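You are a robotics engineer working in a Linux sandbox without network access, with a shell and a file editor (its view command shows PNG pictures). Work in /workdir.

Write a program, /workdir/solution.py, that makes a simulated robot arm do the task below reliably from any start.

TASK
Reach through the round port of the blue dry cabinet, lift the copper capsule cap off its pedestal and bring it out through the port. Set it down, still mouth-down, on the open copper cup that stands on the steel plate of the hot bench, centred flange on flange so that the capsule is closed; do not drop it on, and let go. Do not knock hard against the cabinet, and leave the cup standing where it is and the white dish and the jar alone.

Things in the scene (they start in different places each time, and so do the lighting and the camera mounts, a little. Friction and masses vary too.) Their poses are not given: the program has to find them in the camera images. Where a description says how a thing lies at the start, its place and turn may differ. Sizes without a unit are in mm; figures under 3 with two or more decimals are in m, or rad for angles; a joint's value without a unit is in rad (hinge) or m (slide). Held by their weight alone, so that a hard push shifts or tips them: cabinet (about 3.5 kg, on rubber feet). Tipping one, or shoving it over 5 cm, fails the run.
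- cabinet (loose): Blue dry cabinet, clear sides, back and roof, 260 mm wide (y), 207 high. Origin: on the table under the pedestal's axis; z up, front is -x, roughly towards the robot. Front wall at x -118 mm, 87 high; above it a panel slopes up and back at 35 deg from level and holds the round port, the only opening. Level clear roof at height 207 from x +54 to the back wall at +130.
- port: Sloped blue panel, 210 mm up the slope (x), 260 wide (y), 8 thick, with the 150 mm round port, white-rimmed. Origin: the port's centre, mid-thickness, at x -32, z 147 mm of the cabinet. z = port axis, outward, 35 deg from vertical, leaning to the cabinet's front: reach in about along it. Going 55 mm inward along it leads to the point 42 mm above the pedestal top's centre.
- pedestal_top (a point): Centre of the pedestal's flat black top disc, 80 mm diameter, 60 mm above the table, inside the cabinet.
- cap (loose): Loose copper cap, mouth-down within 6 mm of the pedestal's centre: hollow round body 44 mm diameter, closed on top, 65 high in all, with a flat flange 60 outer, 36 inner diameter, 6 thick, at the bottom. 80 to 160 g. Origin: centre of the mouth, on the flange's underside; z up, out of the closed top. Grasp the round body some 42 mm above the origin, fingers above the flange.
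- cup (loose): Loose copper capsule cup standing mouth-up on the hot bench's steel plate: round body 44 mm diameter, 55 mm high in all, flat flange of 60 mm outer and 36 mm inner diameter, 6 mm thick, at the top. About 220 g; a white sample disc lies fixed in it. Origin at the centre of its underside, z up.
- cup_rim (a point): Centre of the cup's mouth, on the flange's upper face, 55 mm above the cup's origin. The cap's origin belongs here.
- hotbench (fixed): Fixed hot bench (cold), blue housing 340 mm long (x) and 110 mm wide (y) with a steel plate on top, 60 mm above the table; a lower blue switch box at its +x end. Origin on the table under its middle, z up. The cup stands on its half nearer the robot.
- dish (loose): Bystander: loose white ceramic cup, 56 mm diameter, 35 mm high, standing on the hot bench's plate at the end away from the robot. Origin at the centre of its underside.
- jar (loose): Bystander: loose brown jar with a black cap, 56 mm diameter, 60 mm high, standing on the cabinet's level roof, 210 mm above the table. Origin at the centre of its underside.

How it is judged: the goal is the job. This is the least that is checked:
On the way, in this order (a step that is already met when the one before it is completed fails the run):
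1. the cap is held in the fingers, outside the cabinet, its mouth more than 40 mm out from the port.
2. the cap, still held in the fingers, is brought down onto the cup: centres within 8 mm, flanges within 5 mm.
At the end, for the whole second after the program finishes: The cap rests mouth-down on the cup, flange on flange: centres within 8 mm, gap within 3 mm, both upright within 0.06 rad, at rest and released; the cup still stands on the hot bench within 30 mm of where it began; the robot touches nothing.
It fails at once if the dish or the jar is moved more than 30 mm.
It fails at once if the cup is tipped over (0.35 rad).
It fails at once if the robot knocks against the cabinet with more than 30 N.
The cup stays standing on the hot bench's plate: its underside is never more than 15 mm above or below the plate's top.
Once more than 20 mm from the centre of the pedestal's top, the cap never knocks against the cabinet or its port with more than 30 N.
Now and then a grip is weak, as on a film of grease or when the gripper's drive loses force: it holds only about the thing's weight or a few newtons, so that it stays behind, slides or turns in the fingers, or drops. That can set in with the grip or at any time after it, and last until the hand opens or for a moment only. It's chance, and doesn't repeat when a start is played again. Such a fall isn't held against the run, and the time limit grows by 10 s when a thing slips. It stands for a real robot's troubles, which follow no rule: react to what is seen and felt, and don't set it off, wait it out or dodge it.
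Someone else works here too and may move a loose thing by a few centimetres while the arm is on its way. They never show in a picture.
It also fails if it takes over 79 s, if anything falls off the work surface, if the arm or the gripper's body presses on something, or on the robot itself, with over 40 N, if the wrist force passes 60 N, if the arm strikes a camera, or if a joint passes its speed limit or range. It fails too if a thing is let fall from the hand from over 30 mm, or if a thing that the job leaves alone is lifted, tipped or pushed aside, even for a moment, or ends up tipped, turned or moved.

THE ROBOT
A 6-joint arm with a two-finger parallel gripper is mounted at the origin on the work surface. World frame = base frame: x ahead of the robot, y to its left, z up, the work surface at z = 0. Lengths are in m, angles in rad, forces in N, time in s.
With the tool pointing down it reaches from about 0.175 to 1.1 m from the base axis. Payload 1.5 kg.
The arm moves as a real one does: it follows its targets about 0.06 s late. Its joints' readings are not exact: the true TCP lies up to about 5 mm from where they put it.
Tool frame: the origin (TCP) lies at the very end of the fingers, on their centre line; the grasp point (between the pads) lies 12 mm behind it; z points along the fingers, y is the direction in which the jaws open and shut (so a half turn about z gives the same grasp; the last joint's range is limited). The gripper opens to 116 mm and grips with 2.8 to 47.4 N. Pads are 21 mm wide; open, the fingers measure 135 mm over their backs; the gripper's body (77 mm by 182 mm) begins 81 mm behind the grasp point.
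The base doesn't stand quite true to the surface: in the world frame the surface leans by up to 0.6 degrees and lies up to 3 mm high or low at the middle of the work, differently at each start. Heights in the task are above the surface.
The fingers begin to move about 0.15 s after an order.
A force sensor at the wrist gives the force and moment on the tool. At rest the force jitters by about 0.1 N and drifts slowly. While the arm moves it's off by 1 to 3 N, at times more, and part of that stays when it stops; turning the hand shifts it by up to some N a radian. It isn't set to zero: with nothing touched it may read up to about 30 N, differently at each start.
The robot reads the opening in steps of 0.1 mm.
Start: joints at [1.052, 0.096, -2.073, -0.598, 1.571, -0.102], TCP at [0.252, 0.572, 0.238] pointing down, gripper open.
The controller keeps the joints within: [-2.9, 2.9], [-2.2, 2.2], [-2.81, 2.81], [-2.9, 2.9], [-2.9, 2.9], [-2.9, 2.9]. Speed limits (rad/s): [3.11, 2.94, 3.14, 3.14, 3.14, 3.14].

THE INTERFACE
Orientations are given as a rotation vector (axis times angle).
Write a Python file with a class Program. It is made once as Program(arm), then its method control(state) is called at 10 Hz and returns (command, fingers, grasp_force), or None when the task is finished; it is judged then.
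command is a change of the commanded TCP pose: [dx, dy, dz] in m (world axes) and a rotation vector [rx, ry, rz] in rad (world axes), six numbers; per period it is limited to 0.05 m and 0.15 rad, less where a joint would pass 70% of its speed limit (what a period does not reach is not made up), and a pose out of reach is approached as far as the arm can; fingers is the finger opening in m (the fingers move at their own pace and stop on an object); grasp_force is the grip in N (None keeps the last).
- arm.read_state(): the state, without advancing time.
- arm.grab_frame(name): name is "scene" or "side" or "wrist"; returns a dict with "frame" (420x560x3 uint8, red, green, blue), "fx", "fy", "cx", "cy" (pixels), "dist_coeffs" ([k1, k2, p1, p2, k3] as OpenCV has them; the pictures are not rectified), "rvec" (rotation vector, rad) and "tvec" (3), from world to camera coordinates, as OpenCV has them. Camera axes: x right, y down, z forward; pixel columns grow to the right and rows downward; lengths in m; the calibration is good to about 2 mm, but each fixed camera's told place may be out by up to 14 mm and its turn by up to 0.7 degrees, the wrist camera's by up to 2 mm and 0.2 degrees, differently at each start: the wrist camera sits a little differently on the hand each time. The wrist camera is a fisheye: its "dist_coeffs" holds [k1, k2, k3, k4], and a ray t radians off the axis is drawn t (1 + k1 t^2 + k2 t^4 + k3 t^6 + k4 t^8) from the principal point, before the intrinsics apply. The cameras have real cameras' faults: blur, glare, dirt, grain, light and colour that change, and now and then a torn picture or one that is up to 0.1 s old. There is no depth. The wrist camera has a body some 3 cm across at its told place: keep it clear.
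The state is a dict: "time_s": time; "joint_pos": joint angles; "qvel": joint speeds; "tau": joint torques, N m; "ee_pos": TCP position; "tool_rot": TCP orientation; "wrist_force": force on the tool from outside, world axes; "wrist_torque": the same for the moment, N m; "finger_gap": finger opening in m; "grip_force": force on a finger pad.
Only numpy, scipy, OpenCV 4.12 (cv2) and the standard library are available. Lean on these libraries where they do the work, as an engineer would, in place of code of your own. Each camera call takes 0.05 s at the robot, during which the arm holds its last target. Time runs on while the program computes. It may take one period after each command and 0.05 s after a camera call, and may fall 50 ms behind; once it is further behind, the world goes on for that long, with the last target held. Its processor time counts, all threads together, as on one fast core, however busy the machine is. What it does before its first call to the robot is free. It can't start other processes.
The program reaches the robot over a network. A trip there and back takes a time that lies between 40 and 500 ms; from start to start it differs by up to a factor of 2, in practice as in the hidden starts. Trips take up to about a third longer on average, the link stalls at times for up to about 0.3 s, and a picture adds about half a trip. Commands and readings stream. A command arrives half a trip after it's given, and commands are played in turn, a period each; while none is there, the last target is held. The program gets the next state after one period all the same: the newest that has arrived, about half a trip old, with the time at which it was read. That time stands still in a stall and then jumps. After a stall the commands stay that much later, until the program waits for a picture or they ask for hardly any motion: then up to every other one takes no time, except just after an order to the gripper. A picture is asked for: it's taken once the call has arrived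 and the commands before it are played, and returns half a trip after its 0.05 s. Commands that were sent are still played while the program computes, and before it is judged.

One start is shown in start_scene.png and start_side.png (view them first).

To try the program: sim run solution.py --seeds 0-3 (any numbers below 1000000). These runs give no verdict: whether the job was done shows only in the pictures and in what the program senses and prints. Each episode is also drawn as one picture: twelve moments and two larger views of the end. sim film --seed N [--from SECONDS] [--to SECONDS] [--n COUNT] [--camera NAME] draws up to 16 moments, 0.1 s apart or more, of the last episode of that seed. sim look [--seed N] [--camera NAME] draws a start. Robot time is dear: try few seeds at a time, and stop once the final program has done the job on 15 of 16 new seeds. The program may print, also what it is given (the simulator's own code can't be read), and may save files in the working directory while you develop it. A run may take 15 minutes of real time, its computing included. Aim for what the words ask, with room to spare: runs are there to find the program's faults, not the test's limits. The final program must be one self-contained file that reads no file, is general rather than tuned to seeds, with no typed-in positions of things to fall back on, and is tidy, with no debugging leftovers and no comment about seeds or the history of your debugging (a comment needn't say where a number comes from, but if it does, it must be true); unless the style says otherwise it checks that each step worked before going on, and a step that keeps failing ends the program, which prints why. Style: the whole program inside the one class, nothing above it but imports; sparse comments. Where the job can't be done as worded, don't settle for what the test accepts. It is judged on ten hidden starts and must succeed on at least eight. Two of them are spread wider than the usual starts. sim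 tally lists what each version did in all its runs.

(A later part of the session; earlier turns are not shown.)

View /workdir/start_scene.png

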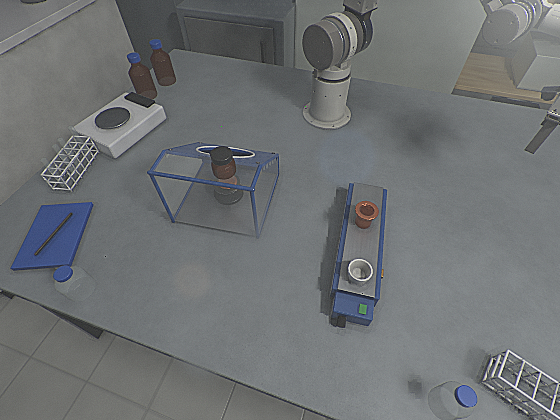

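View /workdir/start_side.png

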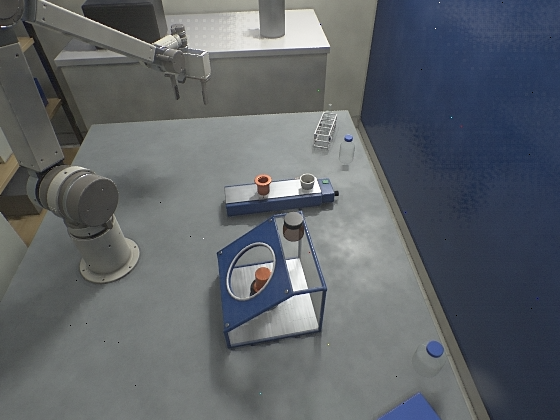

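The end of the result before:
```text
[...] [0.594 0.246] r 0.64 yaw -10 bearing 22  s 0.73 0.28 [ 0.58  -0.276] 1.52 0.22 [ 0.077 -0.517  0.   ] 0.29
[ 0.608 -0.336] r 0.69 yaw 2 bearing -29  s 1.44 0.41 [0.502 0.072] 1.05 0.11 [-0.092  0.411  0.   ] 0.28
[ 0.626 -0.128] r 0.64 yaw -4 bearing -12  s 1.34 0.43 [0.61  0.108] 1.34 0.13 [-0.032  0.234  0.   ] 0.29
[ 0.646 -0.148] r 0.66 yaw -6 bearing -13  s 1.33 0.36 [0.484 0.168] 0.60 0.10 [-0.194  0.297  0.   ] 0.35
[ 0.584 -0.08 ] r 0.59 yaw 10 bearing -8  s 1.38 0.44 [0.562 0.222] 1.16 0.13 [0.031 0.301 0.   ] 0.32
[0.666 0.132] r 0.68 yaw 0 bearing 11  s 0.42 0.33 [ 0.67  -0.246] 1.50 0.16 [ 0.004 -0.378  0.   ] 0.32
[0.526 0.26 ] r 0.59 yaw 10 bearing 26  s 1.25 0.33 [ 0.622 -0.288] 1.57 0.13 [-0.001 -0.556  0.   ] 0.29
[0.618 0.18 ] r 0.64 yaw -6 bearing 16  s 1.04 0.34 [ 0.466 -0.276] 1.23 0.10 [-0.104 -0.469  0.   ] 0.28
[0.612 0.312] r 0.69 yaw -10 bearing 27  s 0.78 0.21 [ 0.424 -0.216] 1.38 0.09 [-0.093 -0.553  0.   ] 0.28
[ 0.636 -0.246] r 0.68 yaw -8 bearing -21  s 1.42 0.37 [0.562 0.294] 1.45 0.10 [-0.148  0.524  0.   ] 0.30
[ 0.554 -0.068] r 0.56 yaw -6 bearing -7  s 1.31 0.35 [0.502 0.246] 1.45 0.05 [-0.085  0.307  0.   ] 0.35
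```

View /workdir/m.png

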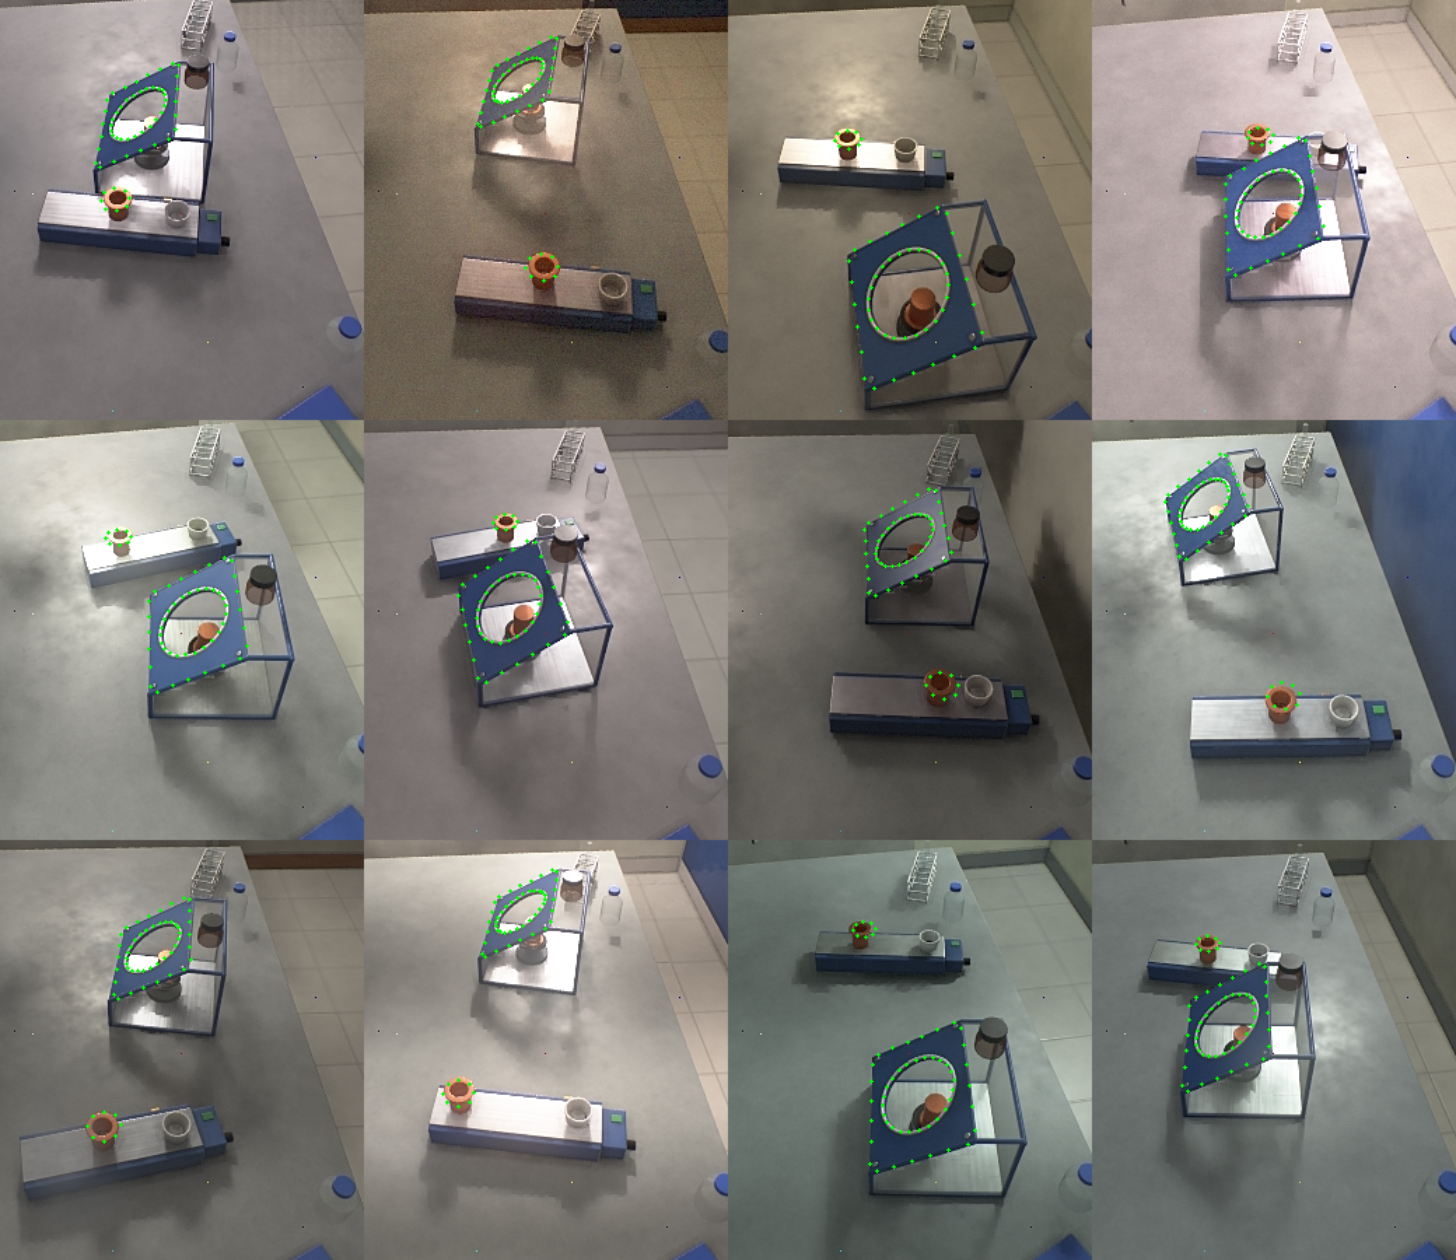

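```bash
cd /workdir; cat > solution.py <<'E'
from types import SimpleNamespace

import cv2
import numpy as np
from scipy.optimize import least_squares
from scipy.spatial.transform import Rotation


class Program:
    """Takes the cap out of the dry cabinet and closes the capsule with it. Poses are 4x4 matrices."""

    X, Y, Z = np.eye(3)
    SLOPE = np.radians(35)
    UP_SLOPE = np.array([np.cos(SLOPE), 0, np.sin(SLOPE)])
    PORT_AXIS = np.array([-np.sin(SLOPE), 0, np.cos(SLOPE)])
    PORT = np.array([-0.032, 0, 0.147])
    PEDESTAL_HEIGHT = 0.06
    RIM_HEIGHT = 0.115
    # Stacks of (radius, bottom, top), measured from the mouth.
    CAP = ((0.03, 0, 0.006), (0.022, 0.006, 0.065))
    CUP = ((0.03, -0.006, 0), (0.022, -0.055, -0.006))

    GRASP_HEIGHT = 0.04
    PAD_DEPTH = 0.012
    OPENING = 0.08
    GRIP = 40.0
    JOINT_RANGE = np.array([2.9, 2.2, 2.81, 2.9, 2.9, 2.9])
    JOINT_SPEED = 1.5

    def __init__(self, arm):
        self.arm = arm
        self.state = None
        self.target = None
        self.fingers = self.OPENING
        self.mount = None
        self.cabinet = None
        self.cup = None
        self.job = self.run()

    def control(self, state):
        self.state = state
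        try:
            return next(self.job), self.fingers, self.GRIP
        except StopIteration:
            return None
        except RuntimeError as why:
            print(f"Stopped: {why}")
            return None

    # ---- the job ----

    def run(self):
        self.target = self.hand()
        self.mount = np.linalg.inv(self.look().from_world @ self.target)
        self.survey()
        yield from self.find_cabinet()
        held = yield from self.take_from_cabinet()
        yield from self.set_on_cup(held)

    def survey(self):
        views = [self.look("side"), self.look("scene")]
        spots = self.grid((0.6, 0, 0), 0.35, 0.6, 0.006)
        self.cabinet, _ = self.search_cabinet(views, spots, np.radians(np.arange(-48, 49, 8)))
        scores = []
        for view in views:
            score = self.copper_score(view, spots + self.RIM_HEIGHT * self.Z, self.CUP, 0.035)
            scores.append(cv2.GaussianBlur(cv2.dilate(score, np.ones((5, 5))), (0, 0), 1.5))
        score = np.mean(scores, 0) + np.min(scores, 0)
        local = self.apply(np.linalg.inv(self.cabinet), spots)
        score[np.abs(local[..., :2]).max(-1) < 0.15] = -1
        self.cup = self.pose(spots.reshape(-1, 3)[score.argmax()] + self.RIM_HEIGHT * self.Z)

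    def find_cabinet(self):
        port = self.apply(self.cabinet, self.PORT)
        yield from self.travel(self.first_reachable(
            self.viewpoint(port, self.yaw(self.cabinet), tilt, 0.37) for tilt in (0.55, 0.4, 0.25, 0)))
        yield from self.settle()
        self.see_cabinet(self.look(), 0.08)

    def take_from_cabinet(self):
        cap = self.pose(self.apply(self.cabinet, self.PEDESTAL_HEIGHT * self.Z))
        for back in (0.1, 0.05, 0):
            yield from self.move(self.grasp_pose(cap, self.yaw(self.cabinet), back), 0.1)
            yield from self.settle()
            view = self.look()
            if back:
                self.see_cabinet(view, 0.05)
            cap[2, 3] = self.cabinet[2, 3] + self.PEDESTAL_HEIGHT
            cap = self.see_upright(view, cap, self.CAP, 0.04)
        self.fingers = 0.0
        yield from self.wait(10)
        held = self.see_held(self.look(), np.linalg.inv(self.target) @ cap)
        yield from self.move(self.shifted(self.target, 0.01 * self.Z), 0.04)
        yield from self.settle()
        held = self.see_held(self.look(), held)
        yield from self.move(self.shifted(self.target, -0.145 * self.target[:3, 2]), 0.12)
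        return held

    def set_on_cup(self, held):
        heading = self.best_heading(self.cup)
        away = -0.07 * self.turn(self.Z * heading)[:, 0] + 0.025 * self.Z
        yield from self.travel(self.shifted(self.place_pose(held, heading), away), held)
        yield from self.settle()
        view = self.look()
        held = self.see_held(view, held)
        self.cup = self.see_upright(view, self.cup, self.CUP, 0.06, view.hand @ held)
        yield from self.move(self.shifted(self.place_pose(held, heading), 0.02 * self.Z), 0.1)
        yield from self.move(self.shifted(self.place_pose(held, heading), 0.01 * self.Z), 0.05)
        yield from self.settle()
        self.see_held(self.look(), held)
        rest = self.state["wrist_force"][2]
        for _ in range(40):
            yield self.step(self.shifted(self.target, -0.0005 * self.Z))
            if self.state["wrist_force"][2] - rest > 3:
                break
        print('touch', self.state['ee_pos'] - self.place_pose(held, heading)[:3, 3])
        yield from self.wait(6)
        self.see_held(self.look(), held)
        self.fingers = self.OPENING
        yield from self.wait(8)
        yield from self.move(self.shifted(self.target, -0.09 * self.target[:3, 2]), 0.1)
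        yield from self.settle()
        self.see_upright(self.look(), self.cup, self.CAP, 0.03)
        self.look("side")
        self.look("scene")

    # ---- geometry ----

    @staticmethod
    def turn(rotvec):
        return cv2.Rodrigues(np.asarray(rotvec, float))[0]

    @staticmethod
    def pose(position, rotation=np.eye(3)):
        pose = np.eye(4)
        pose[:3, :3], pose[:3, 3] = rotation, position
        return pose

    @staticmethod
    def apply(pose, points):
        return points @ pose[:3, :3].T + pose[:3, 3]

    @staticmethod
    def yaw(pose):
        return np.arctan2(pose[1, 0], pose[0, 0])

    @staticmethod
    def difference(start, end):
        turn = Rotation.from_matrix(end[:3, :3] @ start[:3, :3].T).as_rotvec()
        return np.r_[end[:3, 3] - start[:3, 3], turn]

    @staticmethod
    def circle(radius, height, count):
        angle = np.linspace(0, 2 * np.pi, count, endpoint=False)
        return np.c_[radius * np.cos(angle), radius * np.sin(angle), np.full(count, height)]

    @staticmethod
    def grid(centre, half_x, half_y, pitch):
        x, y = np.meshgrid(np.arange(-half_x, half_x + 1e-6, pitch), np.arange(-half_y, half_y + 1e-6, pitch))
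        return np.stack([x, y, 0 * x], -1) + centre

    @staticmethod
    def lattice(xs, ys, zs):
        return np.stack(np.meshgrid(xs, ys, zs), -1).reshape(-1, 3)

    def shifted(self, pose, offset, rotvec=(0, 0, 0)):
        return self.pose(pose[:3, 3] + offset, self.turn(rotvec) @ pose[:3, :3])

    def leaning(self, heading, tilt):
        """Fingers down, tilted forward along the heading, jaws level, camera on top."""
        return self.turn(heading * self.Z) @ self.turn(-tilt * self.Y) @ np.diag([1.0, -1, -1])

    def viewpoint(self, point, heading, tilt, distance):
        rotation = self.leaning(heading, tilt)
        return self.pose(point - rotation @ self.apply(self.mount, distance * self.Z), rotation)

    def grasp_pose(self, cap, heading, back=0.0):
        rotation = self.leaning(heading, self.SLOPE)
        point = self.apply(cap, self.GRASP_HEIGHT * self.Z)
        return self.pose(point + (self.PAD_DEPTH - back) * rotation[:, 2], rotation)

    def place_pose(self, held, heading):
        rotation = self.leaning(heading, np.arctan2(held[0, 2], -held[2, 2]))
        return self.pose(self.cup[:3, 3] - rotation @ held[:3, 3], rotation)

    # ---- planning ----

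    def joints(self, pose):
        """Joint angles for a hand pose, and the places of the elbow and the two wrist joints."""
        shoulder, offset, upper, fore, link, tool = 0.287, 0.064, 0.4728, 0.4937, 0.1686, 0.2414
        outer = self.apply(pose, -tool * self.Z)
        base = np.arctan2(outer[1], outer[0]) - np.arcsin(min(1, offset / np.hypot(*outer[:2])))
        plane = self.turn(base * self.Z)
        m = plane.T @ pose[:3, :3]
        pitch = np.arctan2(-m[2, 2], m[0, 2])
        bend = np.arccos(np.clip(-m[1, 2], -1, 1))
        roll = np.arctan2(-m[1, 0], -m[1, 1])
        inner = outer - link * plane @ [np.sin(pitch), 0, np.cos(pitch)]
        x, _, z = plane.T @ inner - shoulder * self.Z
        cosine = (x * x + z * z - upper ** 2 - fore ** 2) / (2 * upper * fore)
        fold = np.arccos(cosine) if abs(cosine) < 0.98 else np.pi
        lift = np.arctan2(x, z) - np.arctan2(fore * np.sin(fold), upper + fore * np.cos(fold))
        elbow = plane @ [upper * np.sin(lift), 0, shoulder + upper * np.cos(lift)]
        return np.array([base, lift, -fold, pitch - lift - fold, bend, roll]), (elbow, inner, outer)

    def joint_margin(self, pose):
        angles = self.joints(pose)[0]
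        return min((self.JOINT_RANGE - np.abs(angles)).min(), np.sin(angles[4]) - 0.25)

    def first_reachable(self, poses):
        poses = list(poses)
        margins = np.minimum([self.joint_margin(pose) for pose in poses], 0.08)
        if margins.max() < 0:
            raise RuntimeError("the next pose is out of the arm's reach")
        return poses[margins.argmax()]

    def clearance(self, pose, held=None):
        """Least distance of wrist, hand and load from the cabinet and the jar's space on its roof."""
        elbow, inner, outer = self.joints(pose)[1]
        parts = [(self.lattice([-0.039, 0.039], np.linspace(-0.091, 0.091, 5), [-0.093, -0.14, -0.19]), 0),
                 (self.lattice([0], [-0.045, 0.045], [-0.005, -0.05]), 0.012),
                 (self.mount[None, :3, 3], 0.025)]
        if held is not None:
            parts.append((self.apply(held, self.circle(0.03, 0, 8)), 0))
        parts = [(self.apply(pose, points), radius) for points, radius in parts]
        parts += [(np.linspace(outer, inner, 4), 0.06), (np.linspace(inner, elbow, 6), 0.07)]
        radii = np.concatenate([np.full(len(points), radius) for points, radius in parts])
        points = self.apply(np.linalg.inv(self.cabinet), np.vstack([points for points, _ in parts]))

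        def outside(low, high):
            return np.linalg.norm(points - np.clip(points, low, high), axis=1)

        body = np.maximum(outside((-0.122, -0.134, 0), (0.134, 0.134, 0.21)),
                          (points - self.PORT) @ self.PORT_AXIS - 0.008)
        jar = outside((0.054, -0.13, 0.2), (0.134, 0.13, 0.272))
        return (np.minimum(body, jar) - radii).min()

    def best_heading(self, cap):
        bearing = np.arctan2(cap[1, 3], cap[0, 3])

        def merit(heading):
            pose = self.grasp_pose(cap, heading)
            poses = [pose, self.shifted(pose, -0.07 * self.turn(heading * self.Z)[:, 0] + 0.025 * self.Z)]
            return (20 * min(0.15, *map(self.joint_margin, poses)) + 100 * min(0.04, *map(self.clearance, poses))
                    - 0.5 * abs(heading - self.yaw(self.cabinet)))

        return max(bearing + np.arange(-1.6, 1.61, 0.1), key=merit)

    # ---- motion ----

    def hand(self):
        return self.pose(self.state["ee_pos"], self.turn(self.state["tool_rot"]))

    def step(self, pose):
        command, self.target = self.difference(self.target, pose), pose
        return command

    def wait(self, periods):
        for _ in range(periods):
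            yield np.zeros(6)

    def settle(self):
        for _ in range(15):
            yield np.zeros(6)
            error = np.abs(self.difference(self.hand(), self.target))
            if error[:3].max() < 0.003 and error[3:].max() < 0.01 and np.abs(self.state["qvel"]).max() < 0.05:
                return
        self.target = self.hand()

    def follow(self, path, speed):
        knots = [path(s) for s in np.linspace(0, 1, 11)]
        steps = np.array([self.difference(a, b) for a, b in zip(knots, knots[1:])])
        length, angle = 10 * np.linalg.norm(steps.reshape(-1, 2, 3), axis=2).max(0)
        swing = 10 * np.abs(np.diff([self.joints(pose)[0] for pose in knots], axis=0)).max()
        count = int(np.ceil(10 * max(length / speed, angle / 0.8, swing * np.pi / 2 / self.JOINT_SPEED, 0.2)))
        for i in range(1, count + 1):
            yield self.step(path(0.5 - 0.5 * np.cos(np.pi * i / count)))

    def move(self, goal, speed):
        start, change = self.target, self.difference(self.target, goal)
        return (yield from self.follow(lambda s: self.shifted(start, s * change[:3], s * change[3:]), speed))

    def travel(self, goal, held=None):
        """A joint-space move, arched as high as it takes to clear the cabinet."""
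        start = self.target
        ends = np.array([[np.hypot(*p[:2, 3]), np.arctan2(p[1, 3], p[0, 3]), p[2, 3]] for p in (start, goal)])
        turn = self.difference(start, goal)[3:]
        room = min(0.035, self.clearance(start, held), self.clearance(goal, held)) - 0.005
        for arch in (0, 0.02, 0.04, 0.07, 0.1, 0.15, 0.2, 0.3):
            def path(s):
                radius, bearing, height = (1 - s) * ends[0] + s * ends[1]
                place = radius * np.cos(bearing), radius * np.sin(bearing), height + arch * np.sin(np.pi * s)
                return self.pose(place, self.turn(s * turn) @ start[:3, :3])

            if all(self.joint_margin(pose) > 0 and self.clearance(pose, held) > room
                   for pose in map(path, np.linspace(0, 1, 21)[1:-1])):
                return (yield from self.follow(path, 0.25))
        raise RuntimeError("there is no clear path past the cabinet")

    # ---- vision ----

    def look(self, camera="wrist"):
        shot = self.arm.grab_frame(camera)
        self.state = self.arm.read_state()
        rgb = cv2.GaussianBlur(shot["frame"].astype(np.float32), (0, 0), 0.8)
        tint = rgb[::6, ::6].reshape(-1, 3) + 5
        tint /= tint.mean(1, keepdims=True)
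        spread = np.ptp(tint, axis=1)
        rgb /= np.median(tint[spread <= max(0.45, np.median(spread))], axis=0)
        red, green, blue = cv2.split(rgb)
        total = red + green + blue + 40
        return SimpleNamespace(
            shot=shot, rgb=rgb, from_world=self.pose(np.ravel(shot["tvec"]), self.turn(shot["rvec"])),
            hand=self.hand(), gap=self.state["finger_gap"], white=np.log(red + 20),
            blue=np.clip((blue - red) / total / 0.15, 0, 1),
            copper=np.clip((red - 0.6 * green - 0.4 * blue) / total / 0.2, 0, 1))

    def project(self, view, points):
        shot, k = view.shot, view.shot["dist_coeffs"]
        x, y, z = np.moveaxis(self.apply(view.from_world, points), -1, 0)
        radius = np.hypot(x, y) + 1e-9
        if len(k) == 4:
            t, terms = np.arctan2(radius, z), [*k[::-1], 1]
        else:
            t, terms = np.minimum(radius / np.maximum(z, 1e-3), 1.3), [k[4], k[1], k[0], 1]
        scale = t * np.polyval(terms, t * t) / radius
        return np.stack([shot["fx"] * x * scale + shot["cx"], shot["fy"] * y * scale + shot["cy"]], -1)

    @staticmethod
    def sample(image, pixels):
        return cv2.remap(image, pixels.astype(np.float32), None, cv2.INTER_LINEAR)

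    def probe(self, view, image, spots, pattern):
        """The image's values under a 3D pattern laid at each spot."""
        values = self.sample(image, self.project(view, spots.reshape(-1, 1, 3) + pattern))
        return values.reshape(*spots.shape[:-1], -1)

    def cover(self, view, solids, grow):
        mask = np.zeros(view.copper.shape, np.uint8)
        for points in solids:
            cv2.fillConvexPoly(mask, cv2.convexHull(np.rint(self.project(view, points)).astype(np.int32)), 1)
        return cv2.dilate(mask, cv2.getStructuringElement(cv2.MORPH_ELLIPSE, (2 * grow + 1,) * 2))

    def cylinders(self, pose, shape):
        return [self.apply(pose, np.r_[self.circle(r, low, 32), self.circle(r, high, 32)]) for r, low, high in shape]

    def hidden(self, view):
        """The wrist picture's pixels that the gripper covers."""
        jaw = view.gap / 2 + np.array([0, 0.011])
        solids = [self.lattice([-0.0115, 0.0115], side * jaw, np.linspace(-0.09, 0, 4)) for side in (-1, 1)]
        solids.append(self.lattice([-0.039, 0.039], np.linspace(-0.091, 0.091, 9), [-0.088, -0.15]))
        return self.cover(view, [self.apply(view.hand, points) for points in solids], 5)

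    def on_panel(self, points):
        return self.PORT + points @ np.array([self.UP_SLOPE, self.Y, self.PORT_AXIS])

    def panel_border(self, margin, count=6):
        s, one = np.linspace(-0.85, 0.85, count), np.ones(count)
        return self.on_panel(np.c_[np.r_[s, s, one, -one] * (0.105 + margin),
                                   np.r_[one, -one, s, s] * (0.13 + margin), np.full(4 * count, 0.004)])

    def cabinet_score(self, view, spots, yaw):
        def at(image, pattern):
            return self.probe(view, image, spots, pattern @ self.turn(yaw * self.Z).T)

        rim, around = (self.on_panel(self.circle(radius, 0.005, 24)) for radius in (0.077, 0.09))
        contrast = np.clip(2 * (at(view.white, rim) - at(view.white, around)), -1, 1)
        border = at(view.blue, self.panel_border(-0.006)) - at(view.blue, self.panel_border(0.012))
        return (contrast * (0.4 + 0.6 * at(view.blue, around))).mean(-1) + 0.5 * border.mean(-1)

    def search_cabinet(self, views, spots, yaws):
        spots = spots.reshape(-1, 3)
        pattern = self.on_panel(self.circle(0.095, 0.004, 10)) @ self.turn(np.mean(yaws) * self.Z).T
        blue = sum(self.probe(view, cv2.blur(view.blue, (5, 5)), spots, pattern).mean(1) for view in views)
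        spots = spots[np.argsort(-blue)[:1500]]
        for _ in range(2):
            scores = np.array([self.cabinet_score(views[0], spots, yaw) for yaw in yaws])
            i, j = np.unravel_index(scores.argmax(), scores.shape)
            best = self.pose(spots[j], self.turn(yaws[i] * self.Z))
            spots, yaws = self.grid(spots[j], 0.008, 0.008, 0.002).reshape(-1, 3), yaws[i] + np.arange(-4, 5) * 0.03
        return best, scores.max()

    def copper_score(self, view, spots, shape, margin):
        inside = np.vstack([self.circle(r - 0.004, z, 8) for r, low, high in shape for z in (low, high)])
        around = np.vstack([self.circle(r + margin, z, 12) for r, low, high in shape for z in (low, high)])
        return (self.probe(view, view.copper, spots, inside).mean(-1)
                - self.probe(view, view.copper, spots, around).mean(-1))

    def normals(self, view, points, tangents, centre):
        pixels = self.project(view, points)
        along = self.project(view, points + 1e-4 * tangents) - pixels
        normals = along[:, ::-1] * [1, -1] / (np.linalg.norm(along, axis=1, keepdims=True) + 1e-12)
        return normals * np.sign(((pixels - self.project(view, centre)) * normals).sum(1, keepdims=True))

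    def outline(self, view, pose, shape):
        """Points on a stack of cylinders' silhouette, and its outward normals in the picture."""
        eye = np.linalg.inv(view.from_world @ pose)[:3, 3]
        hulls = [cv2.convexHull(self.project(view, c).astype(np.float32)) for c in self.cylinders(pose, shape)]
        radial = self.circle(1, 0, 72)
        found = []
        for index, (radius, low, high) in enumerate(shape):
            points, tangents = [], []
            for height, end_seen in ((low, eye[2] < low), (high, eye[2] > high)):
                edge = radial[(radial @ eye > radius) != end_seen]
                points.append(radius * edge + height * self.Z)
                tangents.append(np.cross(self.Z, edge))
            if np.hypot(*eye[:2]) > radius:
                heights = np.arange(low + 0.003, high, 0.006)
                for side in (-1, 1):
                    angle = np.arctan2(eye[1], eye[0]) + side * np.arccos(radius / np.hypot(*eye[:2]))
                    points.append(self.lattice([radius * np.cos(angle)], [radius * np.sin(angle)], heights))
                    tangents.append(np.tile(self.Z, (len(heights), 1)))
            points = self.apply(pose, np.vstack(points))
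            normals = self.normals(view, points, np.vstack(tangents) @ pose[:3, :3].T,
                                   self.apply(pose, (low + high) / 2 * self.Z))
            others = hulls[:index] + hulls[index + 1:]
            free = [all(cv2.pointPolygonTest(hull, tuple(pixel), True) < -1 for hull in others)
                    for pixel in self.project(view, points)]
            found.append(np.c_[points, normals][free])
        return np.hsplit(np.vstack(found), [3])

    @staticmethod
    def copper_edge(view, read):
        copper = read(view.copper)
        fall = np.roll(copper, 6, 1) - np.roll(copper, -6, 1)
        return np.linalg.norm(np.gradient(read(view.rgb), axis=1), axis=2) * np.clip(fall - 0.1, 0, 0.4)

    @staticmethod
    def rim_edge(view, read):
        blue = np.roll(read(view.blue), -6, 1)
        return -np.gradient(read(view.rgb)[..., 0], axis=1) * np.clip(blue + 0.1, 0, 0.4)

    def fit(self, view, guess, outline, edge, hidden, freedom, reaches=(10, 5, 3)):
        """Pulls a model's outline onto the picture's edges. Each row of freedom is one likely shift and turn.

        Returns the pose and the share of its visible outline that lies on an edge.
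        """
        def posed(x):
            return self.shifted(guess, *np.split(x @ freedom, 2))

        x = np.zeros(len(freedom))
        for reach in reaches:
            pose = posed(x)
            points, normals = outline(pose)
            pixels = self.project(view, points)
            seen = self.sample(1 - hidden, pixels[None])[0] > 0
            if seen.sum() < 15:
                return pose, 0.0
            local, pixels, normals = self.apply(np.linalg.inv(pose), points[seen]), pixels[seen], normals[seen]
            offsets = np.arange(-reach - 3, reach + 3.1, 0.5)
            lines = pixels[:, None] + offsets[:, None] * normals[:, None]
            strength = edge(view, lambda image: self.sample(image, lines))[:, 6:-6]
            edges = pixels + offsets[6 + strength.argmax(1), None] * normals
            clear = strength.max(1) > 0.3

            def misfit(x):
                moved = self.project(view, self.apply(posed(x), local))
                return np.r_[((moved - edges) * normals).sum(1)[clear], 2 * x]

            result = least_squares(misfit, x, loss="soft_l1", f_scale=0.7, max_nfev=12, ftol=1e-3)
            x = result.x
        return posed(x), (np.abs(result.fun[:-len(x)]) < 1.5).sum() / seen.sum()

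    def see_cabinet(self, view, reach):
        spots = self.grid(self.cabinet[:3, 3], reach, reach, 0.004)
        guess, score = self.search_cabinet([view], spots, self.yaw(self.cabinet) + np.arange(-2, 3) * 0.1)
        radial = self.circle(1, 0, 90)

        def outline(pose):
            points = self.apply(pose, self.on_panel(0.081 * radial + 0.005 * self.Z))
            tangents = np.roll(points, 1, 0) - np.roll(points, -1, 0)
            return points, self.normals(view, points, tangents, points.mean(0))

        pose, share = self.fit(view, guess, outline, self.rim_edge, self.hidden(view), 0.005 * np.eye(6)[:3])
        print('cab', score, share, pose[:3, 3], self.yaw(pose))
        self.cabinet = pose

    def see_upright(self, view, guess, shape, reach, held_cap=None):
        hidden = self.hidden(view)
        if held_cap is not None:
            hidden |= self.cover(view, self.cylinders(held_cap, self.CAP), 5)
        masked = SimpleNamespace(**{**vars(view), "copper": view.copper * (1 - hidden)})
        spots = self.grid(guess[:3, 3], reach, reach, 0.003).reshape(-1, 3)
        guess = self.pose(spots[self.copper_score(masked, spots, shape, 0.01).argmax()])
        pose, share = self.fit(view, guess, lambda pose: self.outline(view, pose, shape), self.copper_edge, hidden,
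                               np.diag([0.01, 0.01, 0.003, 0, 0, 0])[:3])
        print('upright', share, pose[:3, 3], guess[:3, 3])
        return pose

    def see_held(self, view, held):
        x, y, z = view.hand[:3, :3].T
        guess = view.hand @ held
        swing = np.r_[np.cross(y, guess[:3, 3] - self.apply(view.hand, -self.PAD_DEPTH * self.Z)), y]
        freedom = np.vstack([np.c_[0.004 * np.array([x, y, z]), np.zeros((3, 3))], 0.05 * swing])
        pose, share = self.fit(view, guess, lambda pose: self.outline(view, pose, self.CAP), self.copper_edge,
                               self.hidden(view), freedom)
        held = np.linalg.inv(view.hand) @ pose
        print('held', share, self.apply(held, 0.04 * self.Z), np.arctan2(held[0, 2], -held[2, 2]) - self.SLOPE, view.gap, self.state['grip_force'])
        return held
E
cat > tail.py <<'E'


import pickle as _pk, time as _t, os as _os, traceback as _tb
np.set_printoptions(precision=4, suppress=True, linewidth=170)
_P = Program
class Program(_P):
    def __init__(s, arm):
        super().__init__(arm); s._log=[]; s._fr=[]; s._fits=[]; s._id='%d_%d'%(_t.time()*1000%1e9,_os.getpid()%1000); print('ID',s._id)
    def look(s, camera="wrist"):
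        v=super().look(camera); s._fr.append((camera,v.shot,s.state)); v.n=len(s._fr)-1; return v
    def fit(s, view, guess, outline, edge, hidden, *a, **k):
        p,sh=super().fit(view,guess,outline,edge,hidden,*a,**k)
        px=s.project(view,outline(p)[0]); s._fits.append((view.n,px[s.sample(1-hidden,px[None])[0]>0],guess,p,sh)); return p,sh
    def _save(s): _pk.dump((s._log,s._fr,s._fits),open('d/r_%s.pkl'%s._id,'wb'))
    def control(s, st):
        try: r=super().control(st)
        except Exception: print(_tb.format_exc()); r=None
        s._log.append((st,s.target,s.fingers))
        if r is None or len(s._log)%60==0: s._save()
        return r
E
cat > go.sh <<'E'
cat solution.py tail.py $2 > dev.py; sim run dev.py --seeds $1 > out.txt; grep -v -e 'printed:' -e ' ID ' out.txt
awk '/^seed [0-9]+:/{s=$2;sub(":","",s)} / ID /{system("mv d/r_"$2".pkl d/seed"s".pkl")}' out.txt
E
cat > show.py <<'E'
import sys,pickle,cv2,numpy as np
I=[]
for a in sys.argv[1:]:
    s,*sel=a.split(':'); log,fr,fits=pickle.load(open(f'd/seed{s}.pkl','rb'))
    idx=[int(k)%len(fr) for k in sel[0].split(',')] if sel else range(3,len(fr))
    for i in idx:
        im=fr[i][1]['frame'][:,:,::-1].copy()
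        for n,px,g,p,sh in fits:
            if n==i:
                for x,y in np.rint(px).astype(int):
                    if 0<=x<560 and 0<=y<420: im[y,x]=(0,255,0)
        cv2.putText(im,f"{s}:{i} t={fr[i][2]['time_s']:.1f}",(5,410),0,.6,(0,0,255),2); I.append(im)
while len(I)%3: I.append(0*I[0])
cv2.imwrite('m.png',np.vstack([np.hstack(I[i:i+3]) for i in range(0,len(I),3)]))
E
bash go.sh 0-1; python3 show.py 1
```

View /workdir/m.png

```text
seed 0: ran (26.22 s, 0.53 s of it while the program computed)
  peaks (forces smoothed over 0.04 s; joint_speed as a share of its limit): {'wrist_N': 30.17, 'joint_speed': 0.22}
    cab 1.2039999 1.0 [0.615  0.164  0.0056] -0.20962634015954634
    cab 0.87798584 0.9545454545454546 [0.6163 0.1662 0.0031] -0.10962634015954634
    upright 0.9701492537313433 [0.6205 0.1644 0.0567] [0.635  0.16   0.0631]
    cab 0.64524204 1.0 [0.6158 0.1617 0.0027] -0.27962634015954635
    upright 0.265625 [0.6433 0.164  0.045 ] [0.6345 0.1634 0.0627]
    upright 0.0 [0.6753 0.172  0.0627] [0.6753 0.172  0.0627]
    held 0.0 [ 0.0336 -0.0165 -0.0102] 0.0 0.04199 39.996572982304315
    held 0.0 [ 0.0336 -0.0165 -0.0102] 0.0 0.04199 39.99541922322351
    held 0.12162162162162163 [ 0.0391 -0.0198 -0.0044] 0.00881172966597732 0.04199 39.995363627112965
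    upright 0.11666666666666667 [ 0.669  -0.1977  0.1148] [ 0.682 -0.198  0.115]
    held 0.0 [ 0.0391 -0.0198 -0.0044] 0.00881172966597743 0.04199 39.995372540824974
    touch [0.0008 0.     0.0007]
    held 0.013888888888888888 [ 0.0396 -0.0176 -0.004 ] 0.007181101379813426 0.04199 40.029209554790555
    upright 0.29411764705882354 [ 0.6426 -0.1842  0.1038] [ 0.642  -0.1857  0.1148]
seed 1: ran (27.51 s, 0.45 s of it while the program computed)
  peaks (forces smoothed over 0.04 s; joint_speed as a share of its limit): {'wrist_N': 11.99, 'joint_speed': 0.29}
    cab 1.3338438 0.6379310344827587 [ 0.5121 -0.2952 -0.0286] 0.24925268031909273
    cab 0.7386905 0.4444444444444444 [ 0.509  -0.283  -0.0254] 0.37925268031909276
    upright 0.2571428571428571 [ 0.5194 -0.2893  0.034 ] [ 0.5201 -0.2872  0.0346]
    cab 0.6306941 0.45714285714285713 [ 0.5156 -0.3037 -0.0309] 0.2792526803190928
    upright 0.9090909090909091 [ 0.4997 -0.2933  0.0293] [ 0.5124 -0.2873  0.0291]
    upright 0.11538461538461539 [ 0.5181 -0.2893  0.0295] [ 0.5167 -0.2883  0.0291]
    held 0.5909090909090909 [-0.0057  0.0002 -0.0018] -0.002640612036201917 0.056549999999999996 48.06221809719318
    held 0.76 [ 0.0002 -0.001  -0.0216] 0.0026858832738254623 0.056679999999999994 39.80857462756035
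    held 0.391304347826087 [ 0.0007 -0.0017 -0.0218] 0.004172040247655939 0.056679999999999994 39.80907059512219
    upright 0.8627450980392157 [0.5636 0.1499 0.1075] [0.565 0.15  0.115]
    held 0.7142857142857143 [ 0.0002 -0.0013 -0.0243] 0.003769172654033981 0.056679999999999994 39.808613965820996
    touch [ 0.0006  0.0002 -0.0082]
    held 0.7142857142857143 [ 0.0008 -0.001  -0.0252] 0.006642081168913183 0.056679999999999994 39.808372280065214
    upright 0.20588235294117646 [0.5788 0.1551 0.0931] [0.5786 0.1559 0.1075]
seed 0 drawn, picture: /workdir/pics/film_16_0.png
seed 1 drawn, picture: /workdir/pics/film_16_1.png
2 run
```

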